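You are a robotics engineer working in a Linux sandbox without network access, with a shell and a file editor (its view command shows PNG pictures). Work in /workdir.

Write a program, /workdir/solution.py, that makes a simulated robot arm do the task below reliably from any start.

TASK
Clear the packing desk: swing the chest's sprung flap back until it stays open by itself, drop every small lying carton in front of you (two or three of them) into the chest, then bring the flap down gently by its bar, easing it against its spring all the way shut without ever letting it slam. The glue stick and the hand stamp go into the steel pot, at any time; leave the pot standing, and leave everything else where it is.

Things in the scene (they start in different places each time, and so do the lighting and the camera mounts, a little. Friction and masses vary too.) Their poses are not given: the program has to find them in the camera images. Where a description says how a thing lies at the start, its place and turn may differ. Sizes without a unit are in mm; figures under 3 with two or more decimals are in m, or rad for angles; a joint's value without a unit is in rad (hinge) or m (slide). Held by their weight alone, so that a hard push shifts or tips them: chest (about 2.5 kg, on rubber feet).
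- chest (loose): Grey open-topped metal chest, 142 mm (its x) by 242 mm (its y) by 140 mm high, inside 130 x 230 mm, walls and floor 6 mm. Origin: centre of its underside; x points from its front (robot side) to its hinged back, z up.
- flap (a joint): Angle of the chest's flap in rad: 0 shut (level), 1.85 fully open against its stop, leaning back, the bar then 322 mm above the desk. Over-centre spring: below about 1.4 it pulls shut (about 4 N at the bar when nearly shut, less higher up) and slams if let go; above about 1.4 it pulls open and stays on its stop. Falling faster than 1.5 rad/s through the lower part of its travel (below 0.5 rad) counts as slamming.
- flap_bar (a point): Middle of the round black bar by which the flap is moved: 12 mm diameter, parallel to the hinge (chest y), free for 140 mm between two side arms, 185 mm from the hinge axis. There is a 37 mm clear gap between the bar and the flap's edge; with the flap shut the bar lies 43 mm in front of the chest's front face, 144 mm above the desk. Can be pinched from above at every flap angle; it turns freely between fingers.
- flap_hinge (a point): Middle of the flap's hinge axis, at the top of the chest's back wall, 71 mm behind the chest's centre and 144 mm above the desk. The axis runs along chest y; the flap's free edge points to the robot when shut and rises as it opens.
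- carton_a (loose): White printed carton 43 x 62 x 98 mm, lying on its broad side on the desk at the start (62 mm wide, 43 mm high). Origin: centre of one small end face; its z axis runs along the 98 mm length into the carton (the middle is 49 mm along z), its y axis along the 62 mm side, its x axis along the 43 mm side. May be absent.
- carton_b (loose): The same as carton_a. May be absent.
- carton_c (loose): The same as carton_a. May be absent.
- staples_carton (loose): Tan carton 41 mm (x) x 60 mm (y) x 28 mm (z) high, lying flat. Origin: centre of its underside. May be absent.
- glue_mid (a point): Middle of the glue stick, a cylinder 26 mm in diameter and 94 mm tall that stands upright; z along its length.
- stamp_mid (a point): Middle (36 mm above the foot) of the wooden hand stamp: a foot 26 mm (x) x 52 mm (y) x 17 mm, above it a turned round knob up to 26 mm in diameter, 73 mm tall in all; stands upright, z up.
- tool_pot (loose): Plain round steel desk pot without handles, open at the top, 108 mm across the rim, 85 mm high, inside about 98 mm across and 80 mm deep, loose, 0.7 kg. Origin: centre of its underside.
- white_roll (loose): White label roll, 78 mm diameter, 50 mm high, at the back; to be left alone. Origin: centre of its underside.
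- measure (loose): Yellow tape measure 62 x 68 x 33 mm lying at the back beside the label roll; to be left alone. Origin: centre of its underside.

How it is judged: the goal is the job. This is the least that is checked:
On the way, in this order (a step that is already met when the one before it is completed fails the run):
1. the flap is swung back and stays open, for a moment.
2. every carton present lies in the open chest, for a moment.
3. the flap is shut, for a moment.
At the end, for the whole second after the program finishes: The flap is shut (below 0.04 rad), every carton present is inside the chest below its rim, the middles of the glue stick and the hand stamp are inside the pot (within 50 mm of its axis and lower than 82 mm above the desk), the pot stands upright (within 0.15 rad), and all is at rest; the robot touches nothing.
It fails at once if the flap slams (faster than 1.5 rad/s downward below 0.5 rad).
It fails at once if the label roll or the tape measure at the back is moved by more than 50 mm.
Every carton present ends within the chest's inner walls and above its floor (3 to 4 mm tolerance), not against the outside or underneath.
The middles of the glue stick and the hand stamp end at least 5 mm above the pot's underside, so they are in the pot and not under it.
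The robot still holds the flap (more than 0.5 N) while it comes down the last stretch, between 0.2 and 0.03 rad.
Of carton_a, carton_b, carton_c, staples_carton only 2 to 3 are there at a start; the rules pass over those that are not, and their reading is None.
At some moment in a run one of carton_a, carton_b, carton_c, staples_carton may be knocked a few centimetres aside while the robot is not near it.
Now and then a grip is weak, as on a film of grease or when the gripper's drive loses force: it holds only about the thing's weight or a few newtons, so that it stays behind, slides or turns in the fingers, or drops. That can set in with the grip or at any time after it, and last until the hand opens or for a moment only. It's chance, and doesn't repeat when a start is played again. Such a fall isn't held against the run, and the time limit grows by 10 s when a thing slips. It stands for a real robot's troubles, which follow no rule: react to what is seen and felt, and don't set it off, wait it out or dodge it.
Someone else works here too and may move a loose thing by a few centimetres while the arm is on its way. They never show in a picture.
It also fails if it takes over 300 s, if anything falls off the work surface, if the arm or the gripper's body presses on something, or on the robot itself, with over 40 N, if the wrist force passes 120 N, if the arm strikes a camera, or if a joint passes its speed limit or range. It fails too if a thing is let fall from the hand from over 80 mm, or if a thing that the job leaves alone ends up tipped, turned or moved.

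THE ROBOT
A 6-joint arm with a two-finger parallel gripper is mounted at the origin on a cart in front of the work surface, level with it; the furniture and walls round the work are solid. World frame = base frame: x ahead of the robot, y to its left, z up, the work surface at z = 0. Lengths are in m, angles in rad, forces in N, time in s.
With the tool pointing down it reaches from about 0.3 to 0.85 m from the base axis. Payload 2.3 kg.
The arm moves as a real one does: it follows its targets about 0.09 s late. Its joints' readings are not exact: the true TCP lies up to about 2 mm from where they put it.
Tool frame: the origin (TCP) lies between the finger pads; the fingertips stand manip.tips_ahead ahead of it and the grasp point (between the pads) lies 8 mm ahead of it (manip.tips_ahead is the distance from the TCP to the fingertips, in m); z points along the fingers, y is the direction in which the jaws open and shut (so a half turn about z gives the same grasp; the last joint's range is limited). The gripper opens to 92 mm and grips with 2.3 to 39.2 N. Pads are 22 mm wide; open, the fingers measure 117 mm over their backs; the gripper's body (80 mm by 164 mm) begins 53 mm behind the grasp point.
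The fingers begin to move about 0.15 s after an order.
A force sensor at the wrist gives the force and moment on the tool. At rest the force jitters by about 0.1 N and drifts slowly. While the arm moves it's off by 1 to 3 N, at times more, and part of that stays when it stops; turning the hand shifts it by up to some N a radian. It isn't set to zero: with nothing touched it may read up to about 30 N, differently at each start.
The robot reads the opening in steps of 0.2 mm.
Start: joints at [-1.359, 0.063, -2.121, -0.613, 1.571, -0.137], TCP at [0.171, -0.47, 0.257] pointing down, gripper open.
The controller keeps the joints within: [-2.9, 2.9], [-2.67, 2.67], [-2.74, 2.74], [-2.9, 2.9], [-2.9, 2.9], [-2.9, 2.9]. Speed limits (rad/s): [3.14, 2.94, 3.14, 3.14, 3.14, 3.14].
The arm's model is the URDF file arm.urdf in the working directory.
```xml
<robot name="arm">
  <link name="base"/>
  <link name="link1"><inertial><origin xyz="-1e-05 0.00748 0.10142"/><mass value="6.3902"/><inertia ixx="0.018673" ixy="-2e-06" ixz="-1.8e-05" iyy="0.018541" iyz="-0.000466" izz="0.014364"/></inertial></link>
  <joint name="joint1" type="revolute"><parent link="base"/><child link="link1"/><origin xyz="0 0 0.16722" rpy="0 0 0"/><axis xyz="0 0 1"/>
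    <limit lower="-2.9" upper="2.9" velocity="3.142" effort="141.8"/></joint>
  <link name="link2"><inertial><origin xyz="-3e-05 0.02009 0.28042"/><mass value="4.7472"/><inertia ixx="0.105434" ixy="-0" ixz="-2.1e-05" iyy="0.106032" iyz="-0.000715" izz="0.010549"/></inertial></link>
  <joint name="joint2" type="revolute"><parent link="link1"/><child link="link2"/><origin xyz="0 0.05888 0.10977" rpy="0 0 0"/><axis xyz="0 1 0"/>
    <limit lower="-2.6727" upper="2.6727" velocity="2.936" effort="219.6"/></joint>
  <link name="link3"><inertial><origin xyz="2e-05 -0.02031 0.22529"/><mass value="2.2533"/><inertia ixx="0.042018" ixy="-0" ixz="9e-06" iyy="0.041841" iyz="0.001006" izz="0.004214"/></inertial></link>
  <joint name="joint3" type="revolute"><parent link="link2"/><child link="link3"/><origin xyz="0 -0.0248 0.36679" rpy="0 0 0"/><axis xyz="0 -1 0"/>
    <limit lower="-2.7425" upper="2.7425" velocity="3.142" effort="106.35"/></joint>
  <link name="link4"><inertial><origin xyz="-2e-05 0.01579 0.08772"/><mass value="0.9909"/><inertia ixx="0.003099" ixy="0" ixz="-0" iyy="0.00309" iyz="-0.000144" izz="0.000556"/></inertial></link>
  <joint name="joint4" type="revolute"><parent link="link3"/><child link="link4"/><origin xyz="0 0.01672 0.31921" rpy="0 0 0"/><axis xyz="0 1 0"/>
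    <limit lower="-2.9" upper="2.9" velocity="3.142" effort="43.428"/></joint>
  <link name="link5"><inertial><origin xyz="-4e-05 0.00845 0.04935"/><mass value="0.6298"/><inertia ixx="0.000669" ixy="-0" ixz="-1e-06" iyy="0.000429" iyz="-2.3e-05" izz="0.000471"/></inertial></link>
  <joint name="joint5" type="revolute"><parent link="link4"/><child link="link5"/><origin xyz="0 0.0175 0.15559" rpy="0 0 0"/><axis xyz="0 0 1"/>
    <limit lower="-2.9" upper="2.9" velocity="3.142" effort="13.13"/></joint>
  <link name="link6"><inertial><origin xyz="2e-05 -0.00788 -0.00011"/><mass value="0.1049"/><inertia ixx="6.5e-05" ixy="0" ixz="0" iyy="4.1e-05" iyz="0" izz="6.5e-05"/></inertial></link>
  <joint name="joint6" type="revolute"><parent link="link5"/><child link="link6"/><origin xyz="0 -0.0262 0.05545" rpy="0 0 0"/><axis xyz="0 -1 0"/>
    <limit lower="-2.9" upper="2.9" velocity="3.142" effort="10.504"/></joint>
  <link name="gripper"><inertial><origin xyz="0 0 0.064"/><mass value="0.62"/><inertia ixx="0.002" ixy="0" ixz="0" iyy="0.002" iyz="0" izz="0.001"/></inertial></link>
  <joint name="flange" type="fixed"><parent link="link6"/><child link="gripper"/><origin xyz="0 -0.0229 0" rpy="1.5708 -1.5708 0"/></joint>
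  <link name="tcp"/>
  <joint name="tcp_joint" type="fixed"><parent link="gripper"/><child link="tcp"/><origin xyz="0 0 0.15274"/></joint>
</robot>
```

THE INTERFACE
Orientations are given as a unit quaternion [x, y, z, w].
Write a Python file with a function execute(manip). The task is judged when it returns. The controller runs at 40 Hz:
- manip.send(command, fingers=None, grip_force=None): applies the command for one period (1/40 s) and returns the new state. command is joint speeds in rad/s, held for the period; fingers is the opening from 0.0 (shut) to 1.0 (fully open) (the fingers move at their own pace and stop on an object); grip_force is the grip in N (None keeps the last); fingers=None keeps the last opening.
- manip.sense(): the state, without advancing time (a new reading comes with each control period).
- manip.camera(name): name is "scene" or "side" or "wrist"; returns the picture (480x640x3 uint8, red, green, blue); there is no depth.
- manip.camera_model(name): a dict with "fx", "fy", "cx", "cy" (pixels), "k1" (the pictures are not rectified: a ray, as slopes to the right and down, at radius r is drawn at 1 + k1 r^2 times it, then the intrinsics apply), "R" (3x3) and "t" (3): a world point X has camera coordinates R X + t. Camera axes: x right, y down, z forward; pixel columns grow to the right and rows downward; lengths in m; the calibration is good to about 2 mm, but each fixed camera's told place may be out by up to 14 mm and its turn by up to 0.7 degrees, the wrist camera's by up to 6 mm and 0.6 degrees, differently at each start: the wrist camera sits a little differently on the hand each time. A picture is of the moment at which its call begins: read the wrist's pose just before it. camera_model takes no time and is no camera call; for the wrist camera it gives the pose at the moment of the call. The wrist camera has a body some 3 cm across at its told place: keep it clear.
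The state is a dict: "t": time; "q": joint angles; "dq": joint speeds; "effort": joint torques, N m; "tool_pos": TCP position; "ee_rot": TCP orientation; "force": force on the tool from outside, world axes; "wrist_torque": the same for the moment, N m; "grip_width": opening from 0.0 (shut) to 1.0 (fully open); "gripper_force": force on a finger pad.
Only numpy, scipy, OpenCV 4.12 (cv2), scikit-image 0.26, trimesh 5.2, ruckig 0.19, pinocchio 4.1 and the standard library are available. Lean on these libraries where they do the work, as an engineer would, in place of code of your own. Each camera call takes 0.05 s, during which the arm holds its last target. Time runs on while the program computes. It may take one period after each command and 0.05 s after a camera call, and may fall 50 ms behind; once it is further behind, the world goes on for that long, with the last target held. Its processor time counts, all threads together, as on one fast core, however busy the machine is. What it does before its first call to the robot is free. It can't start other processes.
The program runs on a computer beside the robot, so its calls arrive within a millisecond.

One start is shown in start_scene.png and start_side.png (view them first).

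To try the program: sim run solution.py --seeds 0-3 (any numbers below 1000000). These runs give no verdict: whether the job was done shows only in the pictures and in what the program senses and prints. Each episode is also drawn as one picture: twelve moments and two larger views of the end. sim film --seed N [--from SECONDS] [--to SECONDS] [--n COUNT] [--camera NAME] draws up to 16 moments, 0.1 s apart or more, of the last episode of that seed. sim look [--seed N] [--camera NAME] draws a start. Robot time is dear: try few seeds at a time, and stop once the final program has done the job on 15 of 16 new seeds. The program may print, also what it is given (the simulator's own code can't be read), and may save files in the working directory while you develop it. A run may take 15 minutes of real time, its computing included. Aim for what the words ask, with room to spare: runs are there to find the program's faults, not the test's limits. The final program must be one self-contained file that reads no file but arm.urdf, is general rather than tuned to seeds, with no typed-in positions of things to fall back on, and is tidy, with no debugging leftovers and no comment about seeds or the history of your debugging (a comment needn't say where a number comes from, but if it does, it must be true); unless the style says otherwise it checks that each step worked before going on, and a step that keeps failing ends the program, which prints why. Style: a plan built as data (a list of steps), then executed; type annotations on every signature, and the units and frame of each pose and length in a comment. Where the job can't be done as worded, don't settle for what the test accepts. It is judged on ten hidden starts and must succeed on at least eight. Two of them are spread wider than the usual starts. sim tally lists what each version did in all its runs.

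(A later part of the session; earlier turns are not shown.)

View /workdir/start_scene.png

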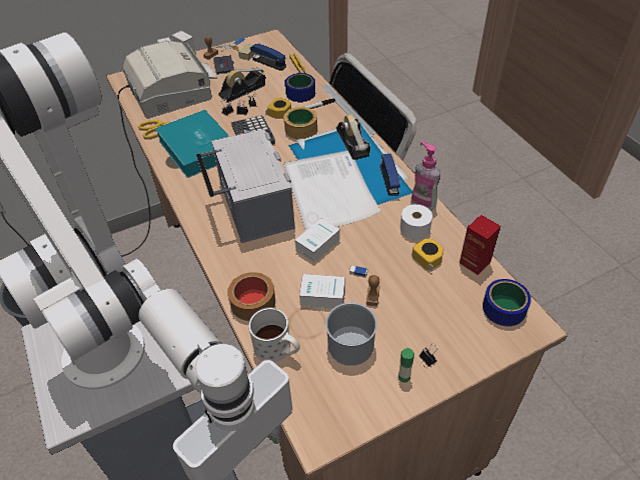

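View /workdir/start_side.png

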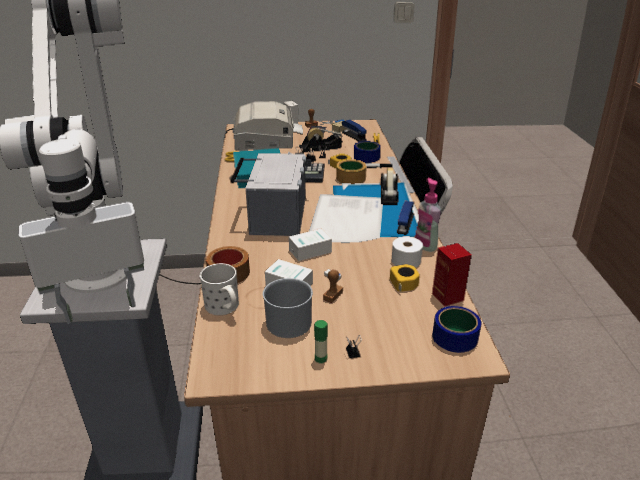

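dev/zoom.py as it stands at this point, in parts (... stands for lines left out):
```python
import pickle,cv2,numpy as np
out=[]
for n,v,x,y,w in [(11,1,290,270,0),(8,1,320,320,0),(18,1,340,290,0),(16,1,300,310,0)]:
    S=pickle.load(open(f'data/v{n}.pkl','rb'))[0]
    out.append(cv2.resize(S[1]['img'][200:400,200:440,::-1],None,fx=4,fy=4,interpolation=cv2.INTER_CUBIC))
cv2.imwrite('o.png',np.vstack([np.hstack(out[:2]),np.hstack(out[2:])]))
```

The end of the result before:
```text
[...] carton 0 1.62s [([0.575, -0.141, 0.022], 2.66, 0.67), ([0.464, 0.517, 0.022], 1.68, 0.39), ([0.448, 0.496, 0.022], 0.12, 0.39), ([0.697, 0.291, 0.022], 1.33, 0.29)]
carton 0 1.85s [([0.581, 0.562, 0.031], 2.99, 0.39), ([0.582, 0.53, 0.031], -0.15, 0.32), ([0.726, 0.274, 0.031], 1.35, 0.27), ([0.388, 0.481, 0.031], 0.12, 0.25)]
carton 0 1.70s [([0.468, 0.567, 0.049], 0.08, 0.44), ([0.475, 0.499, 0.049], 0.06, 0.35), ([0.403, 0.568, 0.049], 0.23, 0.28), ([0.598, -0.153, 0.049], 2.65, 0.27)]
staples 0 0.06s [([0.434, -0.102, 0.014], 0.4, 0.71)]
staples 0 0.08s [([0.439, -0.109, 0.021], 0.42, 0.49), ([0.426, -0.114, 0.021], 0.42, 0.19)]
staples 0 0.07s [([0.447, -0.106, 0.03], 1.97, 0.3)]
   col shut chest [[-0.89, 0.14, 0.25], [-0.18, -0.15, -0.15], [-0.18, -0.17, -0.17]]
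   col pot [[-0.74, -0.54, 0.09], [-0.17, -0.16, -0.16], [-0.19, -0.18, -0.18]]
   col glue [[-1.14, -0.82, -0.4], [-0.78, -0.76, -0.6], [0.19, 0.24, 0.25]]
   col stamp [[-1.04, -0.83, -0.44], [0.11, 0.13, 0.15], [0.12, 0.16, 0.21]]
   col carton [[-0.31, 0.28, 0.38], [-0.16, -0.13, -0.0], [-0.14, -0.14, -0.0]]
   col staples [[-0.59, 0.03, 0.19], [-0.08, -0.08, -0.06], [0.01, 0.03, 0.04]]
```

```bash
cd /workdir; python3 - <<'E'
s=open('dev/p1.py').read()
# hand model + View with pose-dependent mask
a=s.index('# Outline of the open hand'); b=s.index('def log_colour')
s=s[:a]+'''# The gripper's body and finger slides in the wrist picture; pixels, with room for the mount's play.
BODY_OUTLINE = np.array([(0, 390), (120, 390), (120, 425), (520, 425), (520, 390), (640, 390),
                         (640, 480), (0, 480)], np.int32)


'''+s[b:]
s=s.replace('''    """A rectified wrist picture and the camera's pose: `eye` in m, `axes` from camera to world."""

    def __init__(self, image: Array, model: dict[str, Any]) -> None:''','''    """A rectified wrist picture and the camera's pose: `eye` in m, `axes` from camera to world.

    `error` corrects the told pose: a rotation vector (rad) and a shift (m) in the camera's frame.
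    `clear` marks the pixels that can be used.
    """

    def __init__(self, image: Array, model: dict[str, Any], error: Array) -> None:''')
s=s.replace('''        self.axes = np.array(model["R"]).T
        self.eye = -self.axes @ np.array(model["t"])
''','''        told = np.array(model["R"]).T
        self.axes = told @ Rotation.from_rotvec(error[:3]).as_matrix()
        self.eye = told @ (error[3:] - np.array(model["t"]))
''')
s=s.replace('''        self.clear = cv2.remap(cv2.fillPoly(np.ones(image.shape[:2], np.uint8), [HAND_OUTLINE], 0),
                               *maps, cv2.INTER_NEAREST)
''','''        self.clear = cv2.fillPoly(np.ones(image.shape[:2], np.uint8), [BODY_OUTLINE], 0)
''')
a=s.index('    def remount');b=s.index('    def project')
s=s[:a]+s[b:]
s=s.replace('''    def classify(''','''    def hide(self, points: Array, grow: int) -> None:
        """Stop using the pixels within the `outline` of world points in m."""
        hidden = self.outline(points, grow)
        for layer in (self.clear, *self.colours.values(), *self._edge_fields.values()):
            layer[hidden] = 0

    def classify(''').replace("(see View.remount)","(see View)")
s=s.replace('ramp(red, -0.2, -0.3) * ramp(yellow, -0.09, -0.03)','ramp(red, -0.14, -0.24) * ramp(yellow, -0.04, 0.04)')
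s=s.replace('''        self.cloud = np.vstack([trimesh.remesh.subdivide_to_size(mesh.vertices, mesh.faces, 0.005)[0]
                                for mesh in parts])
''','''        self.cloud = thin(np.vstack([trimesh.remesh.subdivide_to_size(mesh.vertices, mesh.faces, 0.005)[0]
                                     for mesh in parts]), 0.004)
''')
s=s.replace('''# ---------------------------------------------------------------------------------------------
# The things' shapes''','''def thin(points: Array, spacing: float) -> Array:
    """One of the points (N x 3, m) from each cube of this size in m."""
    cubes = np.floor(points / spacing).astype(np.int64) @ [1 << 40, 1 << 20, 1]
    return points[np.unique(cubes, return_index=True)[1]]


# ---------------------------------------------------------------------------------------------
# The things' shapes''')
s=s.replace("@dataclass\nclass Thing","@dataclass(eq=False)\nclass Thing")
s=s.replace('''        return np.asarray(points) @ self.rotation.T + self.at
''','''        return np.asarray(points) @ self.rotation.T + self.at

    def to_own(self, points: Array) -> Array:
        """World points given in its own frame; m."""
        return (points - self.at) @ self.rotation

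    @property
    def hull(self) -> Array:
        """The corners of its convex hull, in m."""
        return self.to_world(self.shape.hull)

    @property
    def cloud(self) -> Array:
        """Points all over its surface, in m."""
        return self.to_world(self.shape.cloud)

    @property
    def footprint(self) -> Array:
        """Its outline seen from above; N x 2, m."""
        return cv2.convexHull(np.float32(self.hull[:, :2]))[:, 0]

    def overlaps(self, other: Thing) -> bool:
        """Whether the two share so much room that both cannot be there."""
        (low, high), (other_low, other_high) = ((t.hull[:, 2].min(), t.hull[:, 2].max()) for t in (self, other))
        shared = cv2.intersectConvexConvex(self.footprint, other.footprint)[0]
        smaller = min(cv2.contourArea(t.footprint) for t in (self, other))
        return min(high, other_high) - max(low, other_low) > 0.005 and shared > 0.2 * smaller
''')
s+='''

def refind(thing: Thing, views: list[View], others: Sequence[Thing] = (), radius: float = 0.07) -> Thing:
    """The best fit of a thing within `radius` (m) of where it was, clear of the others."""
    offsets = lattice(*[np.arange(-radius, radius + 0.001, 0.006)] * 2, [0])[:, :2]
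    spots = thing.at[:2] + offsets[np.linalg.norm(offsets, axis=1) <= radius]
    yaws = np.arange(-0.4, 0.41, 0.08) if "chest" in thing.kind else all_yaws(thing.kind, thing.rotation)
    fits = search(thing.kind, views, spots, thing.rotation, yaws, thing.hull[:, 2].min(), count=2)
    fits = [fit for fit in fits if not any(fit.overlaps(other) for other in others)]
    return max([refine(thing, views), *fits], key=lambda fit: fit.score)


def cells_within(outline: Array) -> Array:
    """The cells of the grid inside the convex outline of some points (N x 2, m)."""
    corners = cv2.convexHull(np.int32((outline - GRID[0, 0])[:, ::-1] / CELL))
    return cv2.fillConvexPoly(np.zeros(GRID.shape[:2], np.uint8), corners, 1) > 0


def broad(cells: Array, radius: float) -> Array:
    """The cells that lie more than `radius` (m) inside their patch."""
    return ndimage.distance_transform_edt(cells) * CELL > radius


def clutter(views: list[View], desk: Array, known: list[Thing]) -> Array:
    """Points (m) on all else that stands on the desk: the room through which no picture shows the desk."""
    white = ndimage.binary_closing(colour_map(views, "white", 0.005), iterations=4)
    sheet = GRID[white & ~broad(~broad(white, 0.05), 0.072)]
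    codes = []
    for view in views:
        bare = view.colours["desk"] > 0.5
        if len(sheet):
            bare |= view.outline(np.c_[sheet, np.full(len(sheet), 0.005)], 2) & (view.colours["white"] > 0.5)
        bare = cv2.morphologyEx(np.uint8(bare), cv2.MORPH_OPEN, np.ones((3, 3), np.uint8))
        code = np.where(bare, 100, 1).astype(np.float32) * view.clear
        for thing in known:
            code[view.outline(thing.hull, 3) & (bare == 0)] = 0
        codes.append(code)
    xs, ys, heights = GRID_X[::2], GRID_Y[::2], np.arange(0.009, 0.2, 0.007)
    filled = np.zeros((len(xs), len(ys), len(heights)), bool)
    for level, height in enumerate(heights):
        votes = sum(cv2.remap(code, *view.pixels(lattice(xs, [0], [height]), lattice([0], ys, [0])), cv2.INTER_NEAREST)
                    for view, code in zip(views, codes))
        filled[..., level] = (votes >= 2) & (votes < 100) & desk[::2, ::2]
    pieces = ndimage.label(filled)[0]
    filled &= np.isin(pieces, pieces[..., 0])  # only what stands on the desk
    return lattice(xs, ys, heights)[(filled & ~ndimage.binary_erosion(filled)).ravel()]
'''
s=s.replace('''        cells = ndimage.distance_transform_edt(~cells) * CELL <= 0.4 * (extent[:2].max() - 0.02)
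    else:
        cells = ndimage.distance_transform_edt(ndimage.binary_closing(cells, iterations=3)) * CELL > 0.22 * extent[:2].min()''','''        cells = ~broad(~cells, 0.4 * (extent[:2].max() - 0.02))
    else:
        cells = broad(ndimage.binary_closing(cells, iterations=3), 0.22 * extent[:2].min())''')
open('dev/p1.py','w').write(s)
E
cat > dev/p2.py <<'E'


# ---------------------------------------------------------------------------------------------
# The arm
# ---------------------------------------------------------------------------------------------

PERIOD = 1 / 40       # s
JOINT_LIMITS = np.array([2.9, 2.67, 2.74, 2.9, 2.9, 2.9]) - 0.05  # rad
JOINT_SPEED = 2.3     # rad/s, the most that is asked of a joint
FULL_OPENING = 0.092  # m
GRASP_AHEAD = 0.008   # m from the TCP to the grasp point
FOREARM_RADIUS = 0.05  # m, round the link from joint 4 to joint 6
Watch = Callable[[], bool]


def hand_pose(at: Sequence[float], yaw: float, roll: float = 0.0, pitch: float = 0.0) -> Array:
    """A pose of the hand: the grasp point (m), then yaw, roll and pitch (rad).

    With all three 0 the fingers point down, the jaws move along y and the camera is on the +x side.
    Roll swings the fingers towards the +y of that frame, pitch towards the camera's side.
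    """
    return np.array([*at, yaw, roll, pitch], float)


def hand_axes(pose: Array) -> Array:
    """The tool frame's rotation at a hand pose."""
    return pin.rpy.rpyToMatrix(pose[4], 0.0, pose[3]) @ pin.rpy.rpyToMatrix(np.pi, -pose[5], 0.0)


def backed(pose: Array, distance: float) -> Array:
    """The pose drawn back along the fingers by a distance in m."""
    return np.r_[pose[:3] - distance * hand_axes(pose)[:, 2], pose[3:]]


def at_height(pose: Array, height: float) -> Array:
    """The pose with the grasp point at this height in m."""
    return np.r_[pose[:2], height, pose[3:]]


def natural_yaw(at: Array, yaw: float) -> float:
    """The yaw (rad), give or take full turns, that keeps the last joint nearest its middle at a place (m)."""
    bearing = np.arctan2(at[1], at[0])
    return float(bearing + wrap(yaw - bearing))


class Arm:
    """Moves the hand in straight lines and reads its sensors."""

    def __init__(self, manip: Any) -> None:
        self.manip = manip
        self.model = pin.buildModelFromUrdf("arm.urdf")
        self.data = self.model.createData()
        self.tcp = self.model.getFrameId("tcp")
        self.state = manip.sense()
        self.q = np.array(self.state["q"])  # the joints' targets
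        self.home = self.q.copy()
        at, axes = self.frame(self.q)
        self.pose = hand_pose(at, natural_yaw(at, np.arctan2(axes[1, 0], axes[0, 0])))  # the hand's target
        camera = manip.camera_model("wrist")
        self.camera_at = (-np.array(camera["t"]) @ np.array(camera["R"]) - at) @ axes  # m, grasp frame
        self.tips = manip.tips_ahead - GRASP_AHEAD  # m ahead of the grasp point

    @property
    def opening(self) -> float:
        """The jaws' opening in m."""
        return self.state["grip_width"] * FULL_OPENING

    @property
    def force(self) -> Array:
        """The wrist's force reading in N, with its unknown offset."""
        return np.array(self.state["force"])

    def frame(self, q: Array) -> tuple[Array, Array]:
        """The grasp frame (the tool frame moved to the grasp point) at joint angles: origin (m), rotation."""
        pin.framesForwardKinematics(self.model, self.data, q)
        tool = self.data.oMf[self.tcp]
        return tool.translation + GRASP_AHEAD * tool.rotation[:, 2], tool.rotation.copy()

    def solve(self, pose: Array, q: Array | None = None) -> Array | None:
        """Joint angles (rad) for a hand pose, near `q` if given; None if out of reach."""
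        if q is None:
            bearing = np.arctan2(pose[1], pose[0])
            q = np.r_[bearing, self.home[1:5], bearing - pose[3]]
        axes = hand_axes(pose)
        goal = pose[:3] - GRASP_AHEAD * axes[:, 2]
        for _ in range(25):
            now_at, now_axes = self.frame(q)
            error = np.r_[goal - now_at + GRASP_AHEAD * now_axes[:, 2], pin.log3(axes @ now_axes.T)]
            if np.abs(error).max() < 2e-5:
                return q if (np.abs(q) < JOINT_LIMITS).all() and q[2] < -0.2 else None
            jacobian = pin.computeFrameJacobian(self.model, self.data, q, self.tcp, pin.LOCAL_WORLD_ALIGNED)
            change = np.linalg.solve(jacobian.T @ jacobian + 1e-6 * np.eye(6), jacobian.T @ error)
            q = q + change / max(1.0, np.abs(change).max() / 0.4)
        return None

    def forearm(self, q: Array) -> tuple[Array, Array]:
        """Where joints 4 and 6 are, in m."""
        pin.forwardKinematics(self.model, self.data, q)
        return self.data.oMi[4].translation.copy(), self.data.oMi[6].translation.copy()

    def boxes(self, opening: float) -> Array:
        """The two fingers, the body and the camera as (low, high) corners; m, grasp frame."""
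        inner, outer = opening / 2, opening / 2 + 0.0125
        return np.array([[(-0.011, inner, -0.07), (0.011, outer, self.tips)],
                         [(-0.011, -outer, -0.07), (0.011, -inner, self.tips)],
                         [(-0.04, -0.082, -0.16), (0.04, 0.082, -0.053)],
                         [self.camera_at - 0.018, self.camera_at + 0.018]])

    def tick(self, pose: Array) -> None:
        """Set a nearby pose as the target; it takes one period, or more if a joint would race."""
        q = self.solve(pose, self.q)
        if q is None:
            raise Setback(f"the hand cannot reach {np.round(pose, 3)}")
        periods = max(1, int(np.ceil(np.abs(q - self.q).max() / (JOINT_SPEED * PERIOD))))
        for _ in range(periods):
            self.state = self.manip.send((q - self.q) / (periods * PERIOD))
        self.q, self.pose = q, pose

    def rest(self, duration: float) -> Array:
        """Hold still for a time in s; returns the last force readings' mean in N."""
        forces = []
        for _ in range(round(duration / PERIOD)):
            self.state = self.manip.send(np.zeros(6))
            forces.append(self.force)
        return np.mean(forces[-4:], axis=0)

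    def move(self, pose: Array, speed: float = 0.45, watch: Watch | None = None) -> bool:
        """Go straight to a pose at up to `speed` m/s; False if `watch` stopped it on the way."""
        start = self.pose
        length = max(np.linalg.norm(pose[:3] - start[:3]), np.abs(pose[3:] - start[3:]).max() / 4)
        if length < 1e-4:
            return True
        for done in profile(length, speed, 1.2):
            self.tick(start + (pose - start) * done / length)
            if watch is not None and watch():
                return False
        return True

    def feel(self, pose: Array, speed: float, limit: float = 7.0) -> bool:
        """Like `move`, but stops, and returns False, on meeting more than `limit` N."""
        zero = self.rest(0.1)
        if self.move(pose, speed, lambda: bool(np.linalg.norm(self.force - zero) > limit)):
            return True
        self.tick(np.r_[self.frame(np.array(self.state["q"]))[0], self.pose[3:]])
        return False

    def jaws(self, opening: float, force: float | None = None, wait: bool = True) -> None:
        """Set the jaws' opening (m) and grip (N), and wait for them to stop."""
        self.state = self.manip.send(np.zeros(6), fingers=opening / FULL_OPENING, grip_force=force)
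        if wait:
            self.rest(0.25)
            for _ in range(30):
                before = self.opening
                self.rest(0.1)
                if abs(self.opening - before) < 0.0003:
                    break


def profile(length: float, speed: float, acceleration: float) -> Array:
    """The distance covered after each period of a smooth move from rest to rest."""
    task, path = ruckig.InputParameter(1), ruckig.Trajectory(1)
    task.current_position, task.target_position = [0.0], [length]
    task.max_velocity, task.max_acceleration, task.max_jerk = [speed], [acceleration], [8 * acceleration]
    ruckig.Ruckig(1).calculate(task, path)
    times = np.minimum(np.arange(PERIOD, path.duration + PERIOD, PERIOD), path.duration)
    return np.array([path.at_time(time)[0][0] for time in times])


def box_corners(limits: Array) -> Array:
    """The eight corners of a (low, high) box."""
    return lattice(*limits.T)


def gaps(boxes: Array, pose: Array, cloud: Array) -> Array:
    """Each box's (grasp frame) distance to a cloud of world points at a hand pose; m, negative inside."""
    if len(cloud) == 0:
        return np.ones(len(boxes))
    local = np.float32((cloud - pose[:3]) @ hand_axes(pose)).T.copy()
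    middles, halves = np.float32(boxes.mean(1)[..., None]), np.float32((boxes[:, 1] - boxes[:, 0])[..., None] / 2)
    beyond = np.abs(local - middles) - halves
    return (np.sqrt((np.maximum(beyond, 0) ** 2).sum(1)) + np.minimum(beyond.max(1), 0)).min(1)


def forearm_gap(arm: Arm, q: Array, cloud: Array) -> float:
    """The forearm's distance in m to a cloud of world points."""
    start, end = arm.forearm(q)
    cloud = cloud[cloud[:, 2] > min(start[2], end[2]) - 2 * FOREARM_RADIUS] - start
    along = np.clip(cloud @ (end - start) / ((end - start) ** 2).sum(), 0, 1)
    return float(np.linalg.norm(cloud - along[:, None] * (end - start), axis=1).min(initial=1.0)) - FOREARM_RADIUS


# ---------------------------------------------------------------------------------------------
# What is known, and how it is kept up to date
# ---------------------------------------------------------------------------------------------

CARTONS, TOOLS = ("carton", "staples"), ("stamp", "glue")
LIKELY, SURE = 0.38, 0.5  # fit scores
# Hand poses from which the wrist camera sees all that is within reach from several sides.
STATIONS = [hand_pose((0.42, -0.27, 0.40), -1.3), hand_pose((0.60, -0.15, 0.40), -1.57, pitch=0.3),
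            hand_pose((0.68, -0.22, 0.40), 0.0), hand_pose((0.42, -0.15, 0.42), 0.0, pitch=0.1),
            hand_pose((0.56, -0.20, 0.39), 1.3, pitch=0.3), hand_pose((0.70, 0.08, 0.40), 0.0, pitch=-0.1),
            hand_pose((0.50, 0.08, 0.42), -1.4), hand_pose((0.44, 0.24, 0.45), 0.0),
            hand_pose((0.46, 0.26, 0.45), 1.57)]


@dataclass
class Job:
    """The robot and all it has learnt about the desk."""
    arm: Arm
    mount: Array | None = None        # the wrist camera's mounting error, see View
    desk_colour: Array | None = None
    chest: Thing | None = None
    pot: Thing | None = None
    loose: list[Thing] = field(default_factory=list)   # cartons and tools that are not yet put away
    stowed: list[Thing] = field(default_factory=list)  # those in the chest or the pot
    clutter: Array = field(default_factory=lambda: np.zeros((0, 3)))  # points on everything else, m
    held: Thing | None = None         # what the hand holds, in the grasp frame
    stale: bool = True                # whether the desk has to be surveyed before going on

    def obstacles(self, without: Thing | None = None) -> Array:
        """Points (m) on everything, or everything but one thing."""
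        things = [self.chest, self.pot, *self.loose, *self.stowed]
        return np.vstack([self.clutter, *(thing.cloud for thing in things if thing not in (None, without))])

    def in_hand(self, pose: Array) -> Thing:
        """Where the held thing is at a hand pose."""
        axes = hand_axes(pose)
        return Thing(self.held.kind, pose[:3] + axes @ self.held.at, axes @ self.held.rotation)


Shot = tuple[Array, dict[str, Any], list[Array]]  # picture, camera model, each finger's corners in m


def shoot(arm: Arm) -> Shot:
    """Let the arm settle and take a wrist picture."""
    arm.rest(0.25)
    at, axes = arm.frame(np.array(arm.state["q"]))
    fingers = [box_corners(finger) @ axes.T + at for finger in arm.boxes(arm.opening)[:2]]
    model = arm.manip.camera_model("wrist")
    return arm.manip.camera("wrist"), model, fingers


def develop(job: Job, shot: Shot) -> View:
    """Turn a shot into a view, with what is known so far of the camera and the light."""
    image, model, fingers = shot
    view = View(image, model, np.zeros(6) if job.mount is None else job.mount)
    for corners in fingers:
        view.hide(corners, 18 if job.mount is None else 8)
    if job.desk_colour is not None:
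        view.classify(job.desk_colour)
    return view


def look(job: Job) -> View:
    """A view from where the hand is."""
    return develop(job, shoot(job.arm))


def travel(job: Job, goal: Array) -> None:
    """Go up, across and down to a pose, by the lowest way that is clear of everything."""
    arm = job.arm
    cloud = thin(job.obstacles(), 0.012)
    boxes = arm.boxes(FULL_OPENING)
    if job.held is not None:
        boxes = np.vstack([boxes, [[job.held.hull.min(0) - 0.005, job.held.hull.max(0) + 0.005]]])
    reach_down = np.linalg.norm(boxes[-1 if job.held else 0], axis=1).max() + 0.05

    def is_clear(corners: list[Array]) -> bool:
        high = cloud[cloud[:, 2] > corners[0][2] - reach_down]
        q = None
        for start, end in itertools.pairwise(corners):
            count = 2 + int(np.linalg.norm(end[:3] - start[:3]) / 0.025 + abs(end[3] - start[3]) / 0.25)
            for pose in np.linspace(start, end, count):
                q = arm.solve(pose, q)
                if q is None or gaps(boxes, pose, high).min() < 0.02 or forearm_gap(arm, q, high) < 0.02:
                    return False
        return True

    routes = [[arm.pose, goal]]
    if job.chest is not None:  # round the open flap's near side
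        beside = job.chest.to_world([-0.04, -0.23, 0.0])
        routes.append([arm.pose, np.r_[beside, max(arm.pose, goal, key=lambda pose: pose[1])[3:]], goal])
    lowest = max(arm.pose[2], goal[2])
    ways = ([at_height(corner, height) for corner in route]
            for height in np.arange(lowest, max(lowest + 0.01, 0.5), 0.02) for route in routes)
    way = next(filter(is_clear, ways), None)
    if way is None:
        raise Setback(f"no clear way to {np.round(goal[:3], 3)}")
    for corner in (*way, goal):
        arm.move(corner, 0.45 if job.held is None else 0.3, None if job.held is None else partial(has_dropped, job))
        if job.held is not None and has_dropped(job):
            raise Setback(f"the {job.held.kind} fell from the hand")


def has_dropped(job: Job) -> bool:
    """Whether the jaws have closed on nothing."""
    return job.arm.opening < 0.008


def interpret(job: Job, shots: list[Shot]) -> None:
    """Work out from the survey's pictures where everything is."""
    if job.mount is None:
        views = [develop(job, shot) for shot in shots]
        job.mount, job.desk_colour = mount_error(views), desk_colour(views)
    views = [develop(job, shot) for shot in shots]
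    desk = cells_within(GRID[broad(colour_map(views, "desk", 0.0), 0.006)])

    def best(kind: str, allowed: Array) -> Thing:
        fits = locate(kind, views, np.eye(3), allowed, 2)
        if not fits or fits[0].score < LIKELY:
            raise Setback(f"cannot find the {kind}")
        return fits[0]

    job.chest = best("shut chest", desk) if job.chest is None else refind(job.chest, views)
    for view in views:
        view.hide(job.chest.hull, 2)
    # The work is in front of the robot; the far side of the chest is somebody else's.
    beyond = job.chest.to_own(np.dstack([GRID, np.zeros(GRID.shape[:2])]))[..., 1] > CHEST_OUTSIDE[1] / 2
    allowed = desk & ~beyond & ~cells_within(job.chest.footprint)
    job.pot = best("pot", allowed)
    allowed &= ~cells_within(job.pot.footprint)

    fits = []
    for kind in CARTONS + TOOLS:
        if kind != "carton" and any(thing.kind == kind for thing in job.stowed):
            continue
        for rest in SHAPES[kind].rests:
            fits += locate(kind, views, rest, allowed, 5 if kind == "carton" else 2)
    job.loose = []
    for fit in sorted(fits, key=lambda thing: -thing.score):
        twin = fit.kind != "carton" and any(thing.kind == fit.kind for thing in job.loose)
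        if fit.score >= LIKELY and not twin and not any(fit.overlaps(thing) for thing in job.loose):
            job.loose.append(fit)
    job.clutter = clutter(views, desk, [job.pot, *job.loose, *job.stowed])


def survey(job: Job) -> None:
    """Look at the whole desk from all the stations, nearest end first."""
    job.arm.jaws(FULL_OPENING, wait=False)
    shots = []
    for station in STATIONS if job.arm.pose[1] < 0 else reversed(STATIONS):
        if shots:
            job.arm.move(station)
        else:
            travel(job, station)
        shots.append(shoot(job.arm))
    interpret(job, shots)
    job.stale = False


def update(job: Job, view: View, skip: Thing | None = None) -> None:
    """Move the things that a view clearly shows to have been moved."""
    things = [job.chest, job.pot, *job.loose]
    for thing in things:
        if thing is not skip and read(view.clear, view.pixels(thing.at[None], thing.hull - thing.at)).mean() > 0.7:
            fit = refind(thing, [view], [other for other in things if other is not thing])
            if fit.score > SURE and np.linalg.norm(fit.at - thing.at) > 0.005:
                thing.at, thing.rotation = fit.at, fit.rotation


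def track(thing: Thing, view: View, others: Sequence[Thing] = ()) -> float:
    """Find a thing again in a view; returns how far (m) its outline has moved."""
    fit = refind(thing, [view], others)
    if fit.score < LIKELY:
        raise Setback(f"lost sight of the {thing.kind}")
    moved = np.linalg.norm(fit.hull[:, None] - thing.hull, axis=2).min(1).max()
    thing.at, thing.rotation, thing.score = fit.at, fit.rotation, fit.score
    return float(moved)


# ---------------------------------------------------------------------------------------------
# Picking up
# ---------------------------------------------------------------------------------------------

GRIP = 25.0  # N


@dataclass
class Grasp:
    """A hand pose, the jaws' opening on the way in and the thing's width between them (m)."""
    pose: Array
    opening: float
    width: float


def handles(thing: Thing) -> Iterator[tuple[Array, float, float, float]]:
    """Ways to pinch a thing: a point on it (m), the jaws' heading (rad), its width (m), and a cost."""
    upright = thing.rotation[2, 2] > 0.9
    if thing.kind in TOOLS and upright:
        for heading in np.arange(0, np.pi, np.pi / 8):
            yield thing.at, thing.yaw + heading, 0.026, 0.0
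    elif thing.kind == "glue":
        yield thing.at, np.arctan2(thing.rotation[1, 2], thing.rotation[0, 2]) + np.pi / 2, 0.025, 0.0
    else:
        size, middle = ((np.array([0.026, 0.052, 0.017]), thing.to_world([0, 0, -0.028])) if thing.kind == "stamp"
                        else (CARTON_SIZE[thing.kind], thing.at))
        level = np.argsort(np.abs(thing.rotation[2]))[:2]
        for across, along in (level, level[::-1]):
            if 0.02 < size[across] < 0.07:
                heading = np.arctan2(thing.rotation[1, across], thing.rotation[0, across])
                for slide in (0.0, -0.012, 0.012, -0.024, 0.024):
                    if slide == 0 or abs(slide) < size[along] / 2 - 0.012:
                        yield (middle + slide * thing.rotation[:, along], heading, size[across],
                               25 * abs(slide) + 3 * size[across])


def plan_grasp(job: Job, thing: Thing) -> Grasp:
    """The plainest grasp that keeps the hand clear of everything else."""
    arm = job.arm
    cloud = job.obstacles(without=thing)
    near = cloud[np.linalg.norm(cloud[:, :2] - thing.at[:2], axis=1) < 0.2]
    bottom, top = thing.hull[:, 2].min(), thing.hull[:, 2].max()
    # A lying glue stick is too long to go into the pot flat, so the hand takes it at a slant.
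    pitches = (-0.55, 0.55) if thing.kind == "glue" and top - bottom < 0.05 else (0.0, -0.25, 0.25, -0.5, 0.5)
    options = []
    for (point, heading, width, cost), side, pitch, play, depth in itertools.product(
            handles(thing), (-np.pi / 2, np.pi / 2), pitches, (0.011, 0.006), (0.012, 0.006)):
        yaw = natural_yaw(point, heading + side)
        twist = abs(yaw - np.arctan2(point[1], point[0]))
        height = max(top - depth, bottom + arm.tips + 0.005 + 0.006 * abs(pitch))
        if twist < 2.3:
            cost += 2 * abs(pitch) + 0.1 * twist + 60 * (0.011 - play) + 100 * (0.012 - depth)
            options.append((cost, Grasp(hand_pose((*point[:2], height), yaw, pitch=pitch), width + 2 * play, width)))
    best_cost, best_gap, best = np.inf, 0.0, None
    for cost, grasp in sorted(options, key=lambda option: option[0]):
        if cost > best_cost:
            break
        q = arm.solve(grasp.pose)
        if q is None or arm.solve(backed(grasp.pose, 0.13)) is None:
            continue
        room = np.r_[gaps(arm.boxes(grasp.opening), grasp.pose, near), forearm_gap(arm, q, cloud)]
        cost += (np.maximum(1 - room / [0.008, 0.008, 0.012, 0.012, 0.008], 0) ** 2).sum() * 3
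        if cost < best_cost:
            best_cost, best_gap, best = cost, room.min(), grasp
    if best is None or best_gap < -0.008:
        raise Setback(f"no room to grasp the {thing.kind}")
    return best


def check_grip(job: Job, view: View) -> float:
    """Fit the held thing's place in the hand to a view; returns how far (m) it has slid or swung."""
    at, axes = job.arm.frame(np.array(job.arm.state["q"]))
    before = Thing(job.held.kind, at + axes @ job.held.at, axes @ job.held.rotation)
    kept = match(before.shape, [view], before.at[None], before.rotation[None], 0.002)[0, 0]
    fit = before
    for step, count, swing in ((0.004, 7, 0.15), (0.0015, 2, 0.05)):  # m, steps to each side, rad
        steps = np.arange(-count, count + 1)
        places = fit.at + step * lattice(steps, [0], steps) @ axes.T
        rotations = Rotation.from_rotvec(np.outer(swing * steps, axes[:, 1])).as_matrix() @ fit.rotation
        scores = match(before.shape, [view], places, rotations, max(step / 2, 0.002))
        i, k = np.unravel_index(scores.argmax(), scores.shape)
        fit = Thing(before.kind, places[i], rotations[k], float(scores[i, k]))
    note("grip", kept, fit.score, (fit.at - before.at) @ axes, view, [before, fit])
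    if fit.score < max(SURE, kept + 0.2):
        return 0.0
    job.held = Thing(fit.kind, (fit.at - at) @ axes, axes.T @ fit.rotation)
    return float(np.linalg.norm(fit.hull - before.hull, axis=1).max())


def pick(job: Job, thing: Thing) -> None:
    """Take a thing from where it lies, following it if it is moved meanwhile."""
    arm = job.arm
    others = [job.chest, job.pot, *(other for other in job.loose if other is not thing)]
    grasp = plan_grasp(job, thing)
    for _ in range(4):
        arm.jaws(FULL_OPENING, wait=False)
        travel(job, backed(grasp.pose, 0.13))
        view = look(job)
        track(thing, view, others)
        update(job, view, skip=thing)
        planned, grasp = grasp, plan_grasp(job, thing)
        if np.abs((grasp.pose - planned.pose) / [0.01, 0.01, 0.01, 0.2, 0.1, 0.1]).max() > 1:
            continue
        arm.jaws(grasp.opening, wait=False)
        arm.move(backed(grasp.pose, 0.045), 0.25)
        if track(thing, look(job), others) < 0.005:
            break
        arm.move(backed(arm.pose, 0.085))
        grasp = plan_grasp(job, thing)
    else:
        raise Setback(f"the {thing.kind} keeps moving")
    if not arm.feel(grasp.pose, 0.07):
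        raise Setback(f"the fingers met something on the way down to the {thing.kind}")
    arm.jaws(0.0, GRIP)
    if abs(arm.opening - grasp.width) > 0.007:
        raise Setback(f"the jaws closed to {arm.opening * 1000:.0f} mm on the {thing.kind}")
    axes = hand_axes(grasp.pose)
    job.held = Thing(thing.kind, (thing.at - grasp.pose[:3]) @ axes * [1, 0, 1], axes.T @ thing.rotation)
    arm.move(backed(grasp.pose, 0.02), 0.08)
    if check_grip(job, look(job)) > 0.007 or abs(arm.opening - grasp.width) > 0.007:
        arm.feel(grasp.pose, 0.04, 4.0)
        job.held = None
        raise Setback(f"the {thing.kind} slipped in the fingers")
    job.loose.remove(thing)
    arm.move(backed(grasp.pose, 0.08), 0.25)


# ---------------------------------------------------------------------------------------------
# Putting away
# ---------------------------------------------------------------------------------------------

LONGEST_FALL = 0.066  # m
RELEASE_PLAY = 0.006  # m that each finger opens by


def home_of(job: Job, kind: str) -> Thing:
    """The chest for a carton, the pot for a tool."""
    return job.chest if kind in CARTONS else job.pot


def inside_by(home: Thing, points: Array) -> Array:
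    """How far (m) each world point lies inside the chest's or the pot's inner walls, seen from above."""
    local = home.to_own(points)[:, :2]
    if home.kind == "pot":
        return POT_INNER_RADIUS - np.linalg.norm(local, axis=1)
    return (CHEST_INSIDE / 2 - np.abs(local)).min(1)


def rim(home: Thing) -> Array:
    """Points (m) on the inner edge of the chest's or the pot's rim."""
    if home.kind == "pot":
        around = np.linspace(0, 2 * np.pi, 72)
        ring = np.c_[POT_INNER_RADIUS * np.c_[np.cos(around), np.sin(around)], np.full(72, POT_HEIGHT)]
    else:
        corners = np.c_[CHEST_INSIDE / 2 * [(1, 1), (1, -1), (-1, -1), (-1, 1), (1, 1)], np.full(5, CHEST_OUTSIDE[2])]
        ring = np.vstack([np.linspace(a, b, 50) for a, b in itertools.pairwise(corners)])
    return home.to_world(ring)


def release_options(job: Job, home: Thing) -> Iterator[tuple[Array, float]]:
    """Hand poses (height left open) that put the held thing's middle over the home, each with a cost."""
    if home.kind == "pot":
        bearing = np.arctan2(home.at[1], home.at[0])
        for yaw, pitch, radius, around in itertools.product(
                bearing + np.array([0, -0.8, 0.8, 1.57]), (0.0, -0.3, 0.3, -0.55, 0.55),
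                (0.0, 0.008, 0.015, 0.022, 0.028), np.arange(0, 6.2, np.pi / 6)):
            if radius > 0 or around == 0:
                spot = home.at + radius * np.array([np.cos(around), np.sin(around), 0])
                yield hand_pose(spot, yaw, pitch=pitch), 1.5 * abs(pitch) + 0.05 * abs(yaw - bearing) - 10 * radius
    else:  # the camera is on the flap's side, so the hand leans away from the flap
        for pitch, x, y in itertools.product((0.1, 0.25, 0.4), (-0.003, -0.015), (0.05, -0.05, 0.0, -0.02, 0.02)):
            yield hand_pose(home.to_world([x, y, 0]), home.yaw, pitch=pitch), pitch - 5 * abs(y) - y - 5 * x


def plan_release(job: Job) -> tuple[Array, float]:
    """The hand pose at which to let go, and the height (m) of what the thing will land on."""
    arm, home = job.arm, home_of(job, job.held.kind)
    floor, brim = (POT_FLOOR, POT_HEIGHT) if home.kind == "pot" else (CHEST_FLOOR, CHEST_OUTSIDE[2])
    contents = np.vstack([np.zeros((0, 3)), *(thing.cloud for thing in job.stowed)])
    contents = contents[inside_by(home, contents) > -0.01]
    walls = job.obstacles()
    walls = walls[(walls[:, 2] > brim - 0.01) & (np.linalg.norm(walls[:, :2] - home.at[:2], axis=1) < 0.2)]
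    cloud = np.vstack([thin(walls[inside_by(home, walls) < 0], 0.006), rim(home), contents])
    boxes = arm.boxes(arm.opening + 2 * RELEASE_PLAY)
    best_cost, best = np.inf, None
    for pose, cost in sorted(release_options(job, home), key=lambda option: option[1]):
        if cost > best_cost:
            break
        pose[:2] -= (hand_axes(pose) @ job.held.at)[:2]
        thing = job.in_hand(pose)
        hull = thing.hull
        margin = inside_by(home, hull).min()
        if margin < 0.003:
            continue
        # It lands on whatever is already under it; that is steady only if its middle is over it.
        local, reach = thing.to_own(contents * [1, 1, 0] + [0, 0, thing.at[2]]) @ thing.rotation.T, hull - thing.at
        spans = turn("z", np.arange(0, 6.2, np.pi / 8) + pose[3])[:, :, 0]
        under = contents[(local @ spans.T < (reach @ spans.T).max(0) + 0.005).all(1)]
        support = under[:, 2].max(initial=floor)
        cost += 1.5 * ramp(margin, 0.009, 0.003) + 3 * ramp(np.abs(thing.rotation[2]).max(), 1.0, 0.7)
        if len(under):
            under = under[under[:, 2] > support - 0.005, :2]
            steady = (under.min(0) < thing.at[:2] - 0.01).all() and (under.max(0) > thing.at[:2] + 0.01).all()
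            cost += (0.5 if steady else 3.0) + 10 * (support + np.ptp(hull[:, 2]) > brim - 0.002)
        if cost > best_cost:
            continue
        lowest = support + 0.002 - hull[:, 2].min()
        for fall in np.arange(0, LONGEST_FALL, 0.003):
            pose[2] = lowest + fall
            if (gaps(boxes, pose, cloud) > [0.004, 0.004, 0.004, 0.008]).all():
                cost += 6 * fall
                if cost < best_cost and arm.solve(pose) is not None:
                    best_cost, best = cost, (pose, support)
                break
    if best is None:
        raise Setback(f"no room for the {job.held.kind} in the {home.kind}")
    return best


def put(job: Job) -> Thing:
    """Lower the held thing into its home and let go; returns where it should now lie."""
    arm, home = job.arm, home_of(job, job.held.kind)
    brim = POT_HEIGHT if home.kind == "pot" else CHEST_OUTSIDE[2]
    pose, support = plan_release(job)
    for _ in range(4):
        travel(job, at_height(pose, pose[2] + brim + 0.045 - job.in_hand(pose).hull[:, 2].min()))
        view = look(job)
        check_grip(job, view)
        view.hide(job.in_hand(arm.pose).hull, 8)
        track(home, view)
        planned, (pose, support) = pose, plan_release(job)
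        if np.abs(np.delete(pose - planned, 2) / [0.012, 0.012, 0.1, 0.1, 0.1]).max() > 1:
            continue
        above = at_height(pose, arm.pose[2])
        arm.move(above)
        if arm.feel(pose, 0.08, 6.0) or job.in_hand(arm.pose).hull[:, 2].min() < min(pose[2], brim) - 0.02:
            break
        arm.move(above, 0.2)
    else:
        raise Setback(f"cannot get the {job.held.kind} into the {home.kind}")
    arm.rest(0.15)
    thing = job.in_hand(arm.pose)
    arm.jaws(min(max(arm.opening, 0.026) + 2 * RELEASE_PLAY, FULL_OPENING))
    job.held = None
    arm.move(above, 0.25)
    thing.at[2] -= thing.hull[:, 2].min() - support
    return thing


def find_in_chest(job: Job, kind: str) -> Thing | None:
    """Look into the chest from two sides for a carton that was not there before."""
    views = []
    for side in (0.03, -0.03):
        travel(job, hand_pose(job.chest.to_world([-0.075, side, 0.27]), job.chest.yaw, pitch=0.15))
        views.append(look(job))
        views[-1].clear &= views[-1].outline(rim(job.chest), 0)
    spots = job.chest.to_world(lattice(np.arange(-0.045, 0.046, 0.006), np.arange(-0.096, 0.097, 0.006), [0]))[:, :2]
    contents = [thing for thing in job.stowed if thing.kind in CARTONS]
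    supports = {CHEST_FLOOR, *(round(thing.hull[:, 2].max(), 3) for thing in contents)}
    fits = [fit for rest in SHAPES[kind].rests for support in supports
            for fit in search(kind, views, spots, rest, all_yaws(kind, rest), support, count=3)
            if inside_by(job.chest, fit.hull).min() > -0.005 and not any(fit.overlaps(other) for other in contents)]
    best = max(fits, key=lambda fit: fit.score, default=None)
    for view in views: note("inchest", sorted(round(f.score,2) for f in fits)[-3:], view, [best, job.chest] if best else [])
    return best if best is not None and best.score > 0.25 else None


def is_in_pot(job: Job, kind: str) -> bool:
    """Look into the pot for the tool's colour."""
    bearing = np.arctan2(job.pot.at[1], job.pot.at[0])
    travel(job, hand_pose(job.pot.at + [0, 0, 0.22] - turn("z", bearing) @ [0.04, 0, 0], bearing))
    view = look(job)
    track(job.pot, view)
    mouth = view.outline(rim(job.pot), 0)
    share = view.colours[SHAPES[kind].colour][mouth].mean()
    note("inpot", share, view, [job.pot])
    return share > 0.015


def stow(job: Job, kind: str) -> None:
    """Put one thing of a kind into its home, and see that it is there."""
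    things = [thing for thing in job.loose if thing.kind == kind]
    if not things:
        job.stale = True
        raise Setback(f"cannot find the {kind} on the desk")
    thing = min(things, key=lambda thing: thing.at[0])
    pick(job, thing)
    expected = put(job)
    found = find_in_chest(job, kind) if kind in CARTONS else expected if is_in_pot(job, kind) else None
    if found is None:
        job.stale = True
        raise Setback(f"the {kind} does not show in the {home_of(job, kind).kind}")
    job.stowed.append(found)


# ---------------------------------------------------------------------------------------------
# The flap
# ---------------------------------------------------------------------------------------------

BAR_GRIP = 35.0      # N
BAR_OPENING = 0.036  # m, narrow enough for a finger to pass between the bar and the flap
BAR_DEPTH = 0.004    # m by which the grasp point reaches past the bar's middle


def bar_pose(chest: Thing, angle: float, lean: float) -> Array:
    """The hand's pose on the bar at a flap angle (rad).

    Near shut the hand leans towards the robot by `lean` rad, so that the bar rests on the lower
    finger and does not hang by friction alone; it comes upright as the flap rises.
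    """
    roll = -lean * ramp(angle, 1.5, 0.3)
    return backed(hand_pose(chest.to_world(bar_at(angle)), chest.yaw + np.pi / 2, roll), -BAR_DEPTH)


def plan_lean(job: Job) -> float:
    """The largest lean (rad) that keeps the arm's wrist clear of its base."""
    for lean in np.arange(0.8, 0.0, -0.1):
        poses = [bar_pose(job.chest, angle, lean) for angle in (0.0, 0.3, 0.6, 0.9)]
        joints = [job.arm.solve(pose) for pose in (*poses, backed(poses[0], 0.04))]
        if all(q is not None and job.arm.forearm(q)[0] @ [np.cos(q[0]), np.sin(q[0]), 0] > 0.16 for q in joints):
            return float(lean)
    return 0.0


def take_bar(job: Job, angle: float) -> tuple[float, Array]:
    """Pinch the bar with the flap at rest at an angle (rad); returns the lean (rad) and the force zero (N)."""
    arm, chest = job.arm, job.chest
    for _ in range(4):
        arm.jaws(BAR_OPENING, wait=False)
        travel(job, hand_pose(chest.to_world(bar_at(angle) + [-0.01, -0.04, 0.12]), chest.yaw + np.pi / 2))
        track(chest, look(job))
        lean = plan_lean(job)
        arm.move(backed(bar_pose(chest, angle, lean), 0.04), 0.25)
        seen = replace(chest)
        if track(seen, look(job)) < 0.008:
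            break
        arm.move(at_height(arm.pose, arm.pose[2] + 0.08))
    else:
        raise Setback("the chest keeps moving")
    if not arm.feel(bar_pose(chest, angle, lean), 0.05):
        raise Setback("the fingers met something on the way to the bar")
    zero = arm.rest(0.2)
    arm.jaws(0.0, 8.0)
    if abs(arm.opening - BAR_THICKNESS) > 0.005:
        raise Setback(f"the jaws closed to {arm.opening * 1000:.0f} mm on the bar")
    arm.jaws(0.0, BAR_GRIP, wait=False)
    return lean, zero


class Swing:
    """Leads the bar along its arc, giving way to the forces across the arc."""

    def __init__(self, job: Job, angle: float) -> None:
        self.arm, self.chest, self.angle = job.arm, job.chest, angle
        self.lean, self.zero = take_bar(job, angle)
        self.give = np.zeros(3)  # m by which the hand has left the planned arc

    @property
    def opening_direction(self) -> Array:
        """The way the bar moves as the flap opens."""
        return self.chest.rotation @ [np.sin(self.angle), 0.0, np.cos(self.angle)]

    def to(self, goal: float, speed: float, limit: float) -> bool:
        """Swing to an angle (rad) at up to `speed` rad/s; False if more than `limit` N resisted on the way."""
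        start, sign = self.angle, np.sign(goal - self.angle)
        for done in profile(abs(goal - start), speed, 1.0):
            self.angle = start + sign * done
            push = self.arm.force - self.zero
            along = push @ self.opening_direction
            if -sign * along > limit:
                return False
            across = push - along * self.opening_direction
            self.give += 0.0012 * PERIOD * across * ramp(np.linalg.norm(across), 3.0, 8.0)
            self.arm.tick(bar_pose(self.chest, self.angle, self.lean) + np.r_[self.give, 0, 0, 0])
            if self.arm.opening < BAR_THICKNESS / 2:
                raise Setback("the bar slipped from the fingers")
        return True

    def let_go(self) -> None:
        """Open the jaws and draw back."""
        self.arm.rest(0.2)
        self.arm.jaws(BAR_OPENING)
        self.arm.move(backed(self.arm.pose, 0.04), 0.15)
        self.arm.move(np.r_[self.arm.pose[:3] + [0, 0, 0.08], self.arm.pose[3], 0, 0], 0.3)


def see_flap(job: Job) -> str:
    """Look at the chest from above; records and returns whether it is the open or the shut chest."""
    job.arm.jaws(FULL_OPENING, wait=False)
    travel(job, hand_pose(job.chest.to_world([-0.05, 0.0, 0.42]), job.chest.yaw))
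    view = look(job)
    fits = [refind(replace(job.chest, kind=kind), [view]) for kind in ("open chest", "shut chest")]
    best = max(fits, key=lambda fit: fit.score)
    note("flap", [f.score for f in fits], view, [best])
    if best.score < LIKELY:
        raise Setback("lost sight of the chest")
    job.chest = best
    return best.kind


def open_flap(job: Job) -> None:
    """Swing the flap back to its stop, and see that it stays there."""
    if job.chest.kind == "shut chest":
        swing = Swing(job, 0.0)
        if not swing.to(FLAP_OPEN - 0.02, 0.5, 18.0) and swing.angle < FLAP_OPEN - 0.2:
            swing.to(0.0, 0.3, 8.0)
        job.chest.kind = "open chest" if swing.angle > 1.4 else "shut chest"
        swing.let_go()
    if see_flap(job) != "open chest":
        raise Setback("the flap is not open")


def shut_flap(job: Job) -> None:
    """Ease the flap down until it is felt to rest on the rim, and see that it is shut."""
    if job.chest.kind == "open chest":
        swing = Swing(job, FLAP_OPEN)
        if swing.to(0.1, 0.45, 8.0):
            swing.zero = job.arm.rest(0.4)  # the spring's pull is now part of the zero
            swing.to(-0.05, 0.06, 7.0)
        note("shut", swing.angle, swing.give)
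        if swing.angle > 0.05:
            swing.to(FLAP_OPEN - 0.02, 0.5, 18.0)
        job.chest.kind = "open chest" if swing.angle > 1.4 else "shut chest"
        swing.let_go()
    if see_flap(job) != "shut chest":
        raise Setback("the flap is not shut")


# ---------------------------------------------------------------------------------------------
# The plan
# ---------------------------------------------------------------------------------------------

@dataclass(frozen=True)
class Step:
    """One step of the job. Its action checks its own result and raises Setback if that is wrong."""
    name: str
    action: Callable[[Job], None]
    tries: int = 4


def sweep(job: Job) -> None:
    """Survey the desk once more, and put away whatever is still on it."""
    survey(job)
    for kind in [thing.kind for thing in job.loose]:
        stow(job, kind)


def build_plan(job: Job) -> list[Step]:
    """The steps for the things that the survey found. The tall tools go first, out of the hand's way."""
    cartons = [kind for kind in CARTONS for thing in job.loose if thing.kind == kind]
    return [*(Step(f"put the {kind} into the pot", partial(stow, kind=kind)) for kind in TOOLS),
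            Step("swing the flap open", open_flap),
            *(Step(f"put a {kind} into the chest", partial(stow, kind=kind)) for kind in cartons),
            Step("see that the desk is clear", sweep),
            Step("ease the flap shut", shut_flap)]


def recover(job: Job) -> None:
    """Open the hand and draw it back after a setback."""
    arm = job.arm
    if job.held is not None:
        job.held, job.stale = None, True
    arm.jaws(min(arm.opening + 0.016, FULL_OPENING))
    arm.move(backed(arm.pose, 0.08), 0.2)


def run(job: Job, step: Step) -> bool:
    """Do a step, trying again after a setback; False if it keeps failing."""
    for attempt in range(1, step.tries + 1):
        try:
            if attempt > 1:
                recover(job)
            if job.stale and step.action is not survey:
                survey(job)
            step.action(job)
        except Setback as setback:
            print(f"{job.arm.state['t']:5.1f} s  {step.name}, try {attempt}: {setback}")
        else:
            print(f"{job.arm.state['t']:5.1f} s  {step.name}: done")
            return True
    print(f"Stopped: could not {step.name} in {step.tries} tries.")
    return False


def execute(manip: Any) -> None:
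    """Do the job."""
    job = Job(Arm(manip))
    if run(job, Step("survey the desk", survey)) and all(run(job, step) for step in build_plan(job)):
        print("The desk is clear and the flap is shut.")
E
cat > dev/dbg.py <<'E'

import pickle, os, time, traceback
np.set_printoptions(precision=4,suppress=True,linewidth=200)
DBG=dict(views=[],log=[],surveys=[],job=None)
def note(tag,*a):
    t=DBG['job'].arm.state['t'] if DBG['job'] else 0
    txt=' '.join(str(np.round(x,3)) if not isinstance(x,str) else x for x in a if not isinstance(x,View) and not (isinstance(x,list) and (not x or isinstance(x[0],Thing))))
    print(f'   [{t:.1f}] {tag} {txt}')
    for i,x in enumerate(a):
        if isinstance(x,View): DBG['views'].append((f'{t:.1f} {tag} {txt}',dict(image=x.image,clear=x.clear.copy(),eye=x.eye,axes=x.axes,lens=x.lens),[(h.kind,h.at.copy(),h.rotation.copy()) for h in a[i+1]]))
_track=track
def track(thing,view,*a,**k):
    try: m=_track(thing,view,*a,**k)
    except Setback: note('LOST '+thing.kind,view,[thing]); raise
    note('track '+thing.kind,thing.score,m*1000,view,[thing]); return m
_interpret=interpret
def interpret(job,shots):
    DBG['job']=job; DBG['surveys'].append(shots); t=time.process_time(); _interpret(job,shots)
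    print('   survey %.1fs'%(time.process_time()-t),[(h.kind,h.at.round(3).tolist(),round(h.yaw,2),round(h.score,2)) for h in [job.chest,job.pot]+job.loose])
    DBG['desk']=job.desk_colour; DBG['mount']=job.mount
_execute=execute
class Spy:
    def __init__(s,m): s.m=m
    def __getattr__(s,n): return getattr(s.m,n)
    def send(s,*a,**k):
        st=s.m.send(*a,**k); DBG['log'].append(st); return st
def execute(manip):
    key=int(abs(manip.sense()['force'][0])*1e5)
    try: _execute(Spy(manip))
    except Exception: print(traceback.format_exc())
    finally:
        DBG['job']=None; pickle.dump(DBG,open(f'data/run_{os.environ.get("TAG",key)}.pkl','wb')); print('saved',key)
E
cat > dev/t2.py <<'E'
import sys,pickle,time
exec(open('dev/p1.py').read()+open('dev/p2.py').read()+open('dev/dbg.py').read())
class Fake:
    tips_ahead=.019
    def __init__(s,S): s.S=S; s.st=dict(S[0]['st'])
    def sense(s): return s.S[2]['st']
    def camera_model(s,n): return s.S[2]['model']
    def send(s,*a,**k): return s.st
def load(n):
    S=pickle.load(open(f'data/v{n}.pkl','rb'))[0]; job=Job(Arm(Fake(S))); arm=job.arm; arm.home=S[0]['st']['q']; shots=[]
    for s in S[2:]:
        at,ax=arm.frame(s['st']['q']); shots.append((s['img'],s['model'],[box_corners(f)@ax.T+at for f in arm.boxes(.092)[:2]]))
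    interpret(job,shots); return job,shots
if __name__=='__main__':
  ims=[]
  for n in map(int,sys.argv[1:]):
    job,shots=load(n); H=np.zeros(GRID.shape[:2]); c=job.obstacles(); ij=np.round((c[:,:2]-GRID[0,0])/CELL).astype(int).clip(0,np.array(H.shape)-1); np.maximum.at(H,tuple(ij.T),c[:,2])
    ims.append(cv2.applyColorMap(cv2.dilate(np.uint8(H/.2*255),np.ones((2,2),'u1')),cv2.COLORMAP_TURBO)[::-1,::-1])
    print('lean',plan_lean(job))
    for k in TOOLS+CARTONS:
      if k=='carton': job.chest.kind='open chest'
      for t in [t for t in job.loose if t.kind==k]:
        t0=time.process_time(); g=plan_grasp(job,t); t1=time.process_time()
        print(k,g.pose,g.opening,gaps(job.arm.boxes(g.opening),g.pose,job.obstacles(t)),'%.2f'%(t1-t0))
        ax=hand_axes(g.pose); job.held=Thing(k,(t.at-g.pose[:3])@ax,ax.T@t.rotation); job.loose.remove(t); job.arm.state=dict(job.arm.state,grip_width=g.width/.092)
        p,sup=plan_release(job); h=job.in_hand(p); fall=h.hull[:,2].min()-sup; h.at[2]-=fall; job.stowed.append(h)
        print('    rel',home_of(job,k).to_own(p[:3]),p[3:],sup,'fall %.3f'%fall,'%.2f'%(time.process_time()-t1)); job.held=None
  cv2.imwrite('o.png',np.vstack([np.hstack(ims[:3]),np.hstack(ims[3:6])]))
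  v=develop(job,shots[0]); cv2.imwrite('o1.png',v.image[...,::-1]*(0.5+0.5*v.clear[...,None]))
E
OMP_NUM_THREADS=1 python3 dev/t2.py 8 9 11 12 16 18
```

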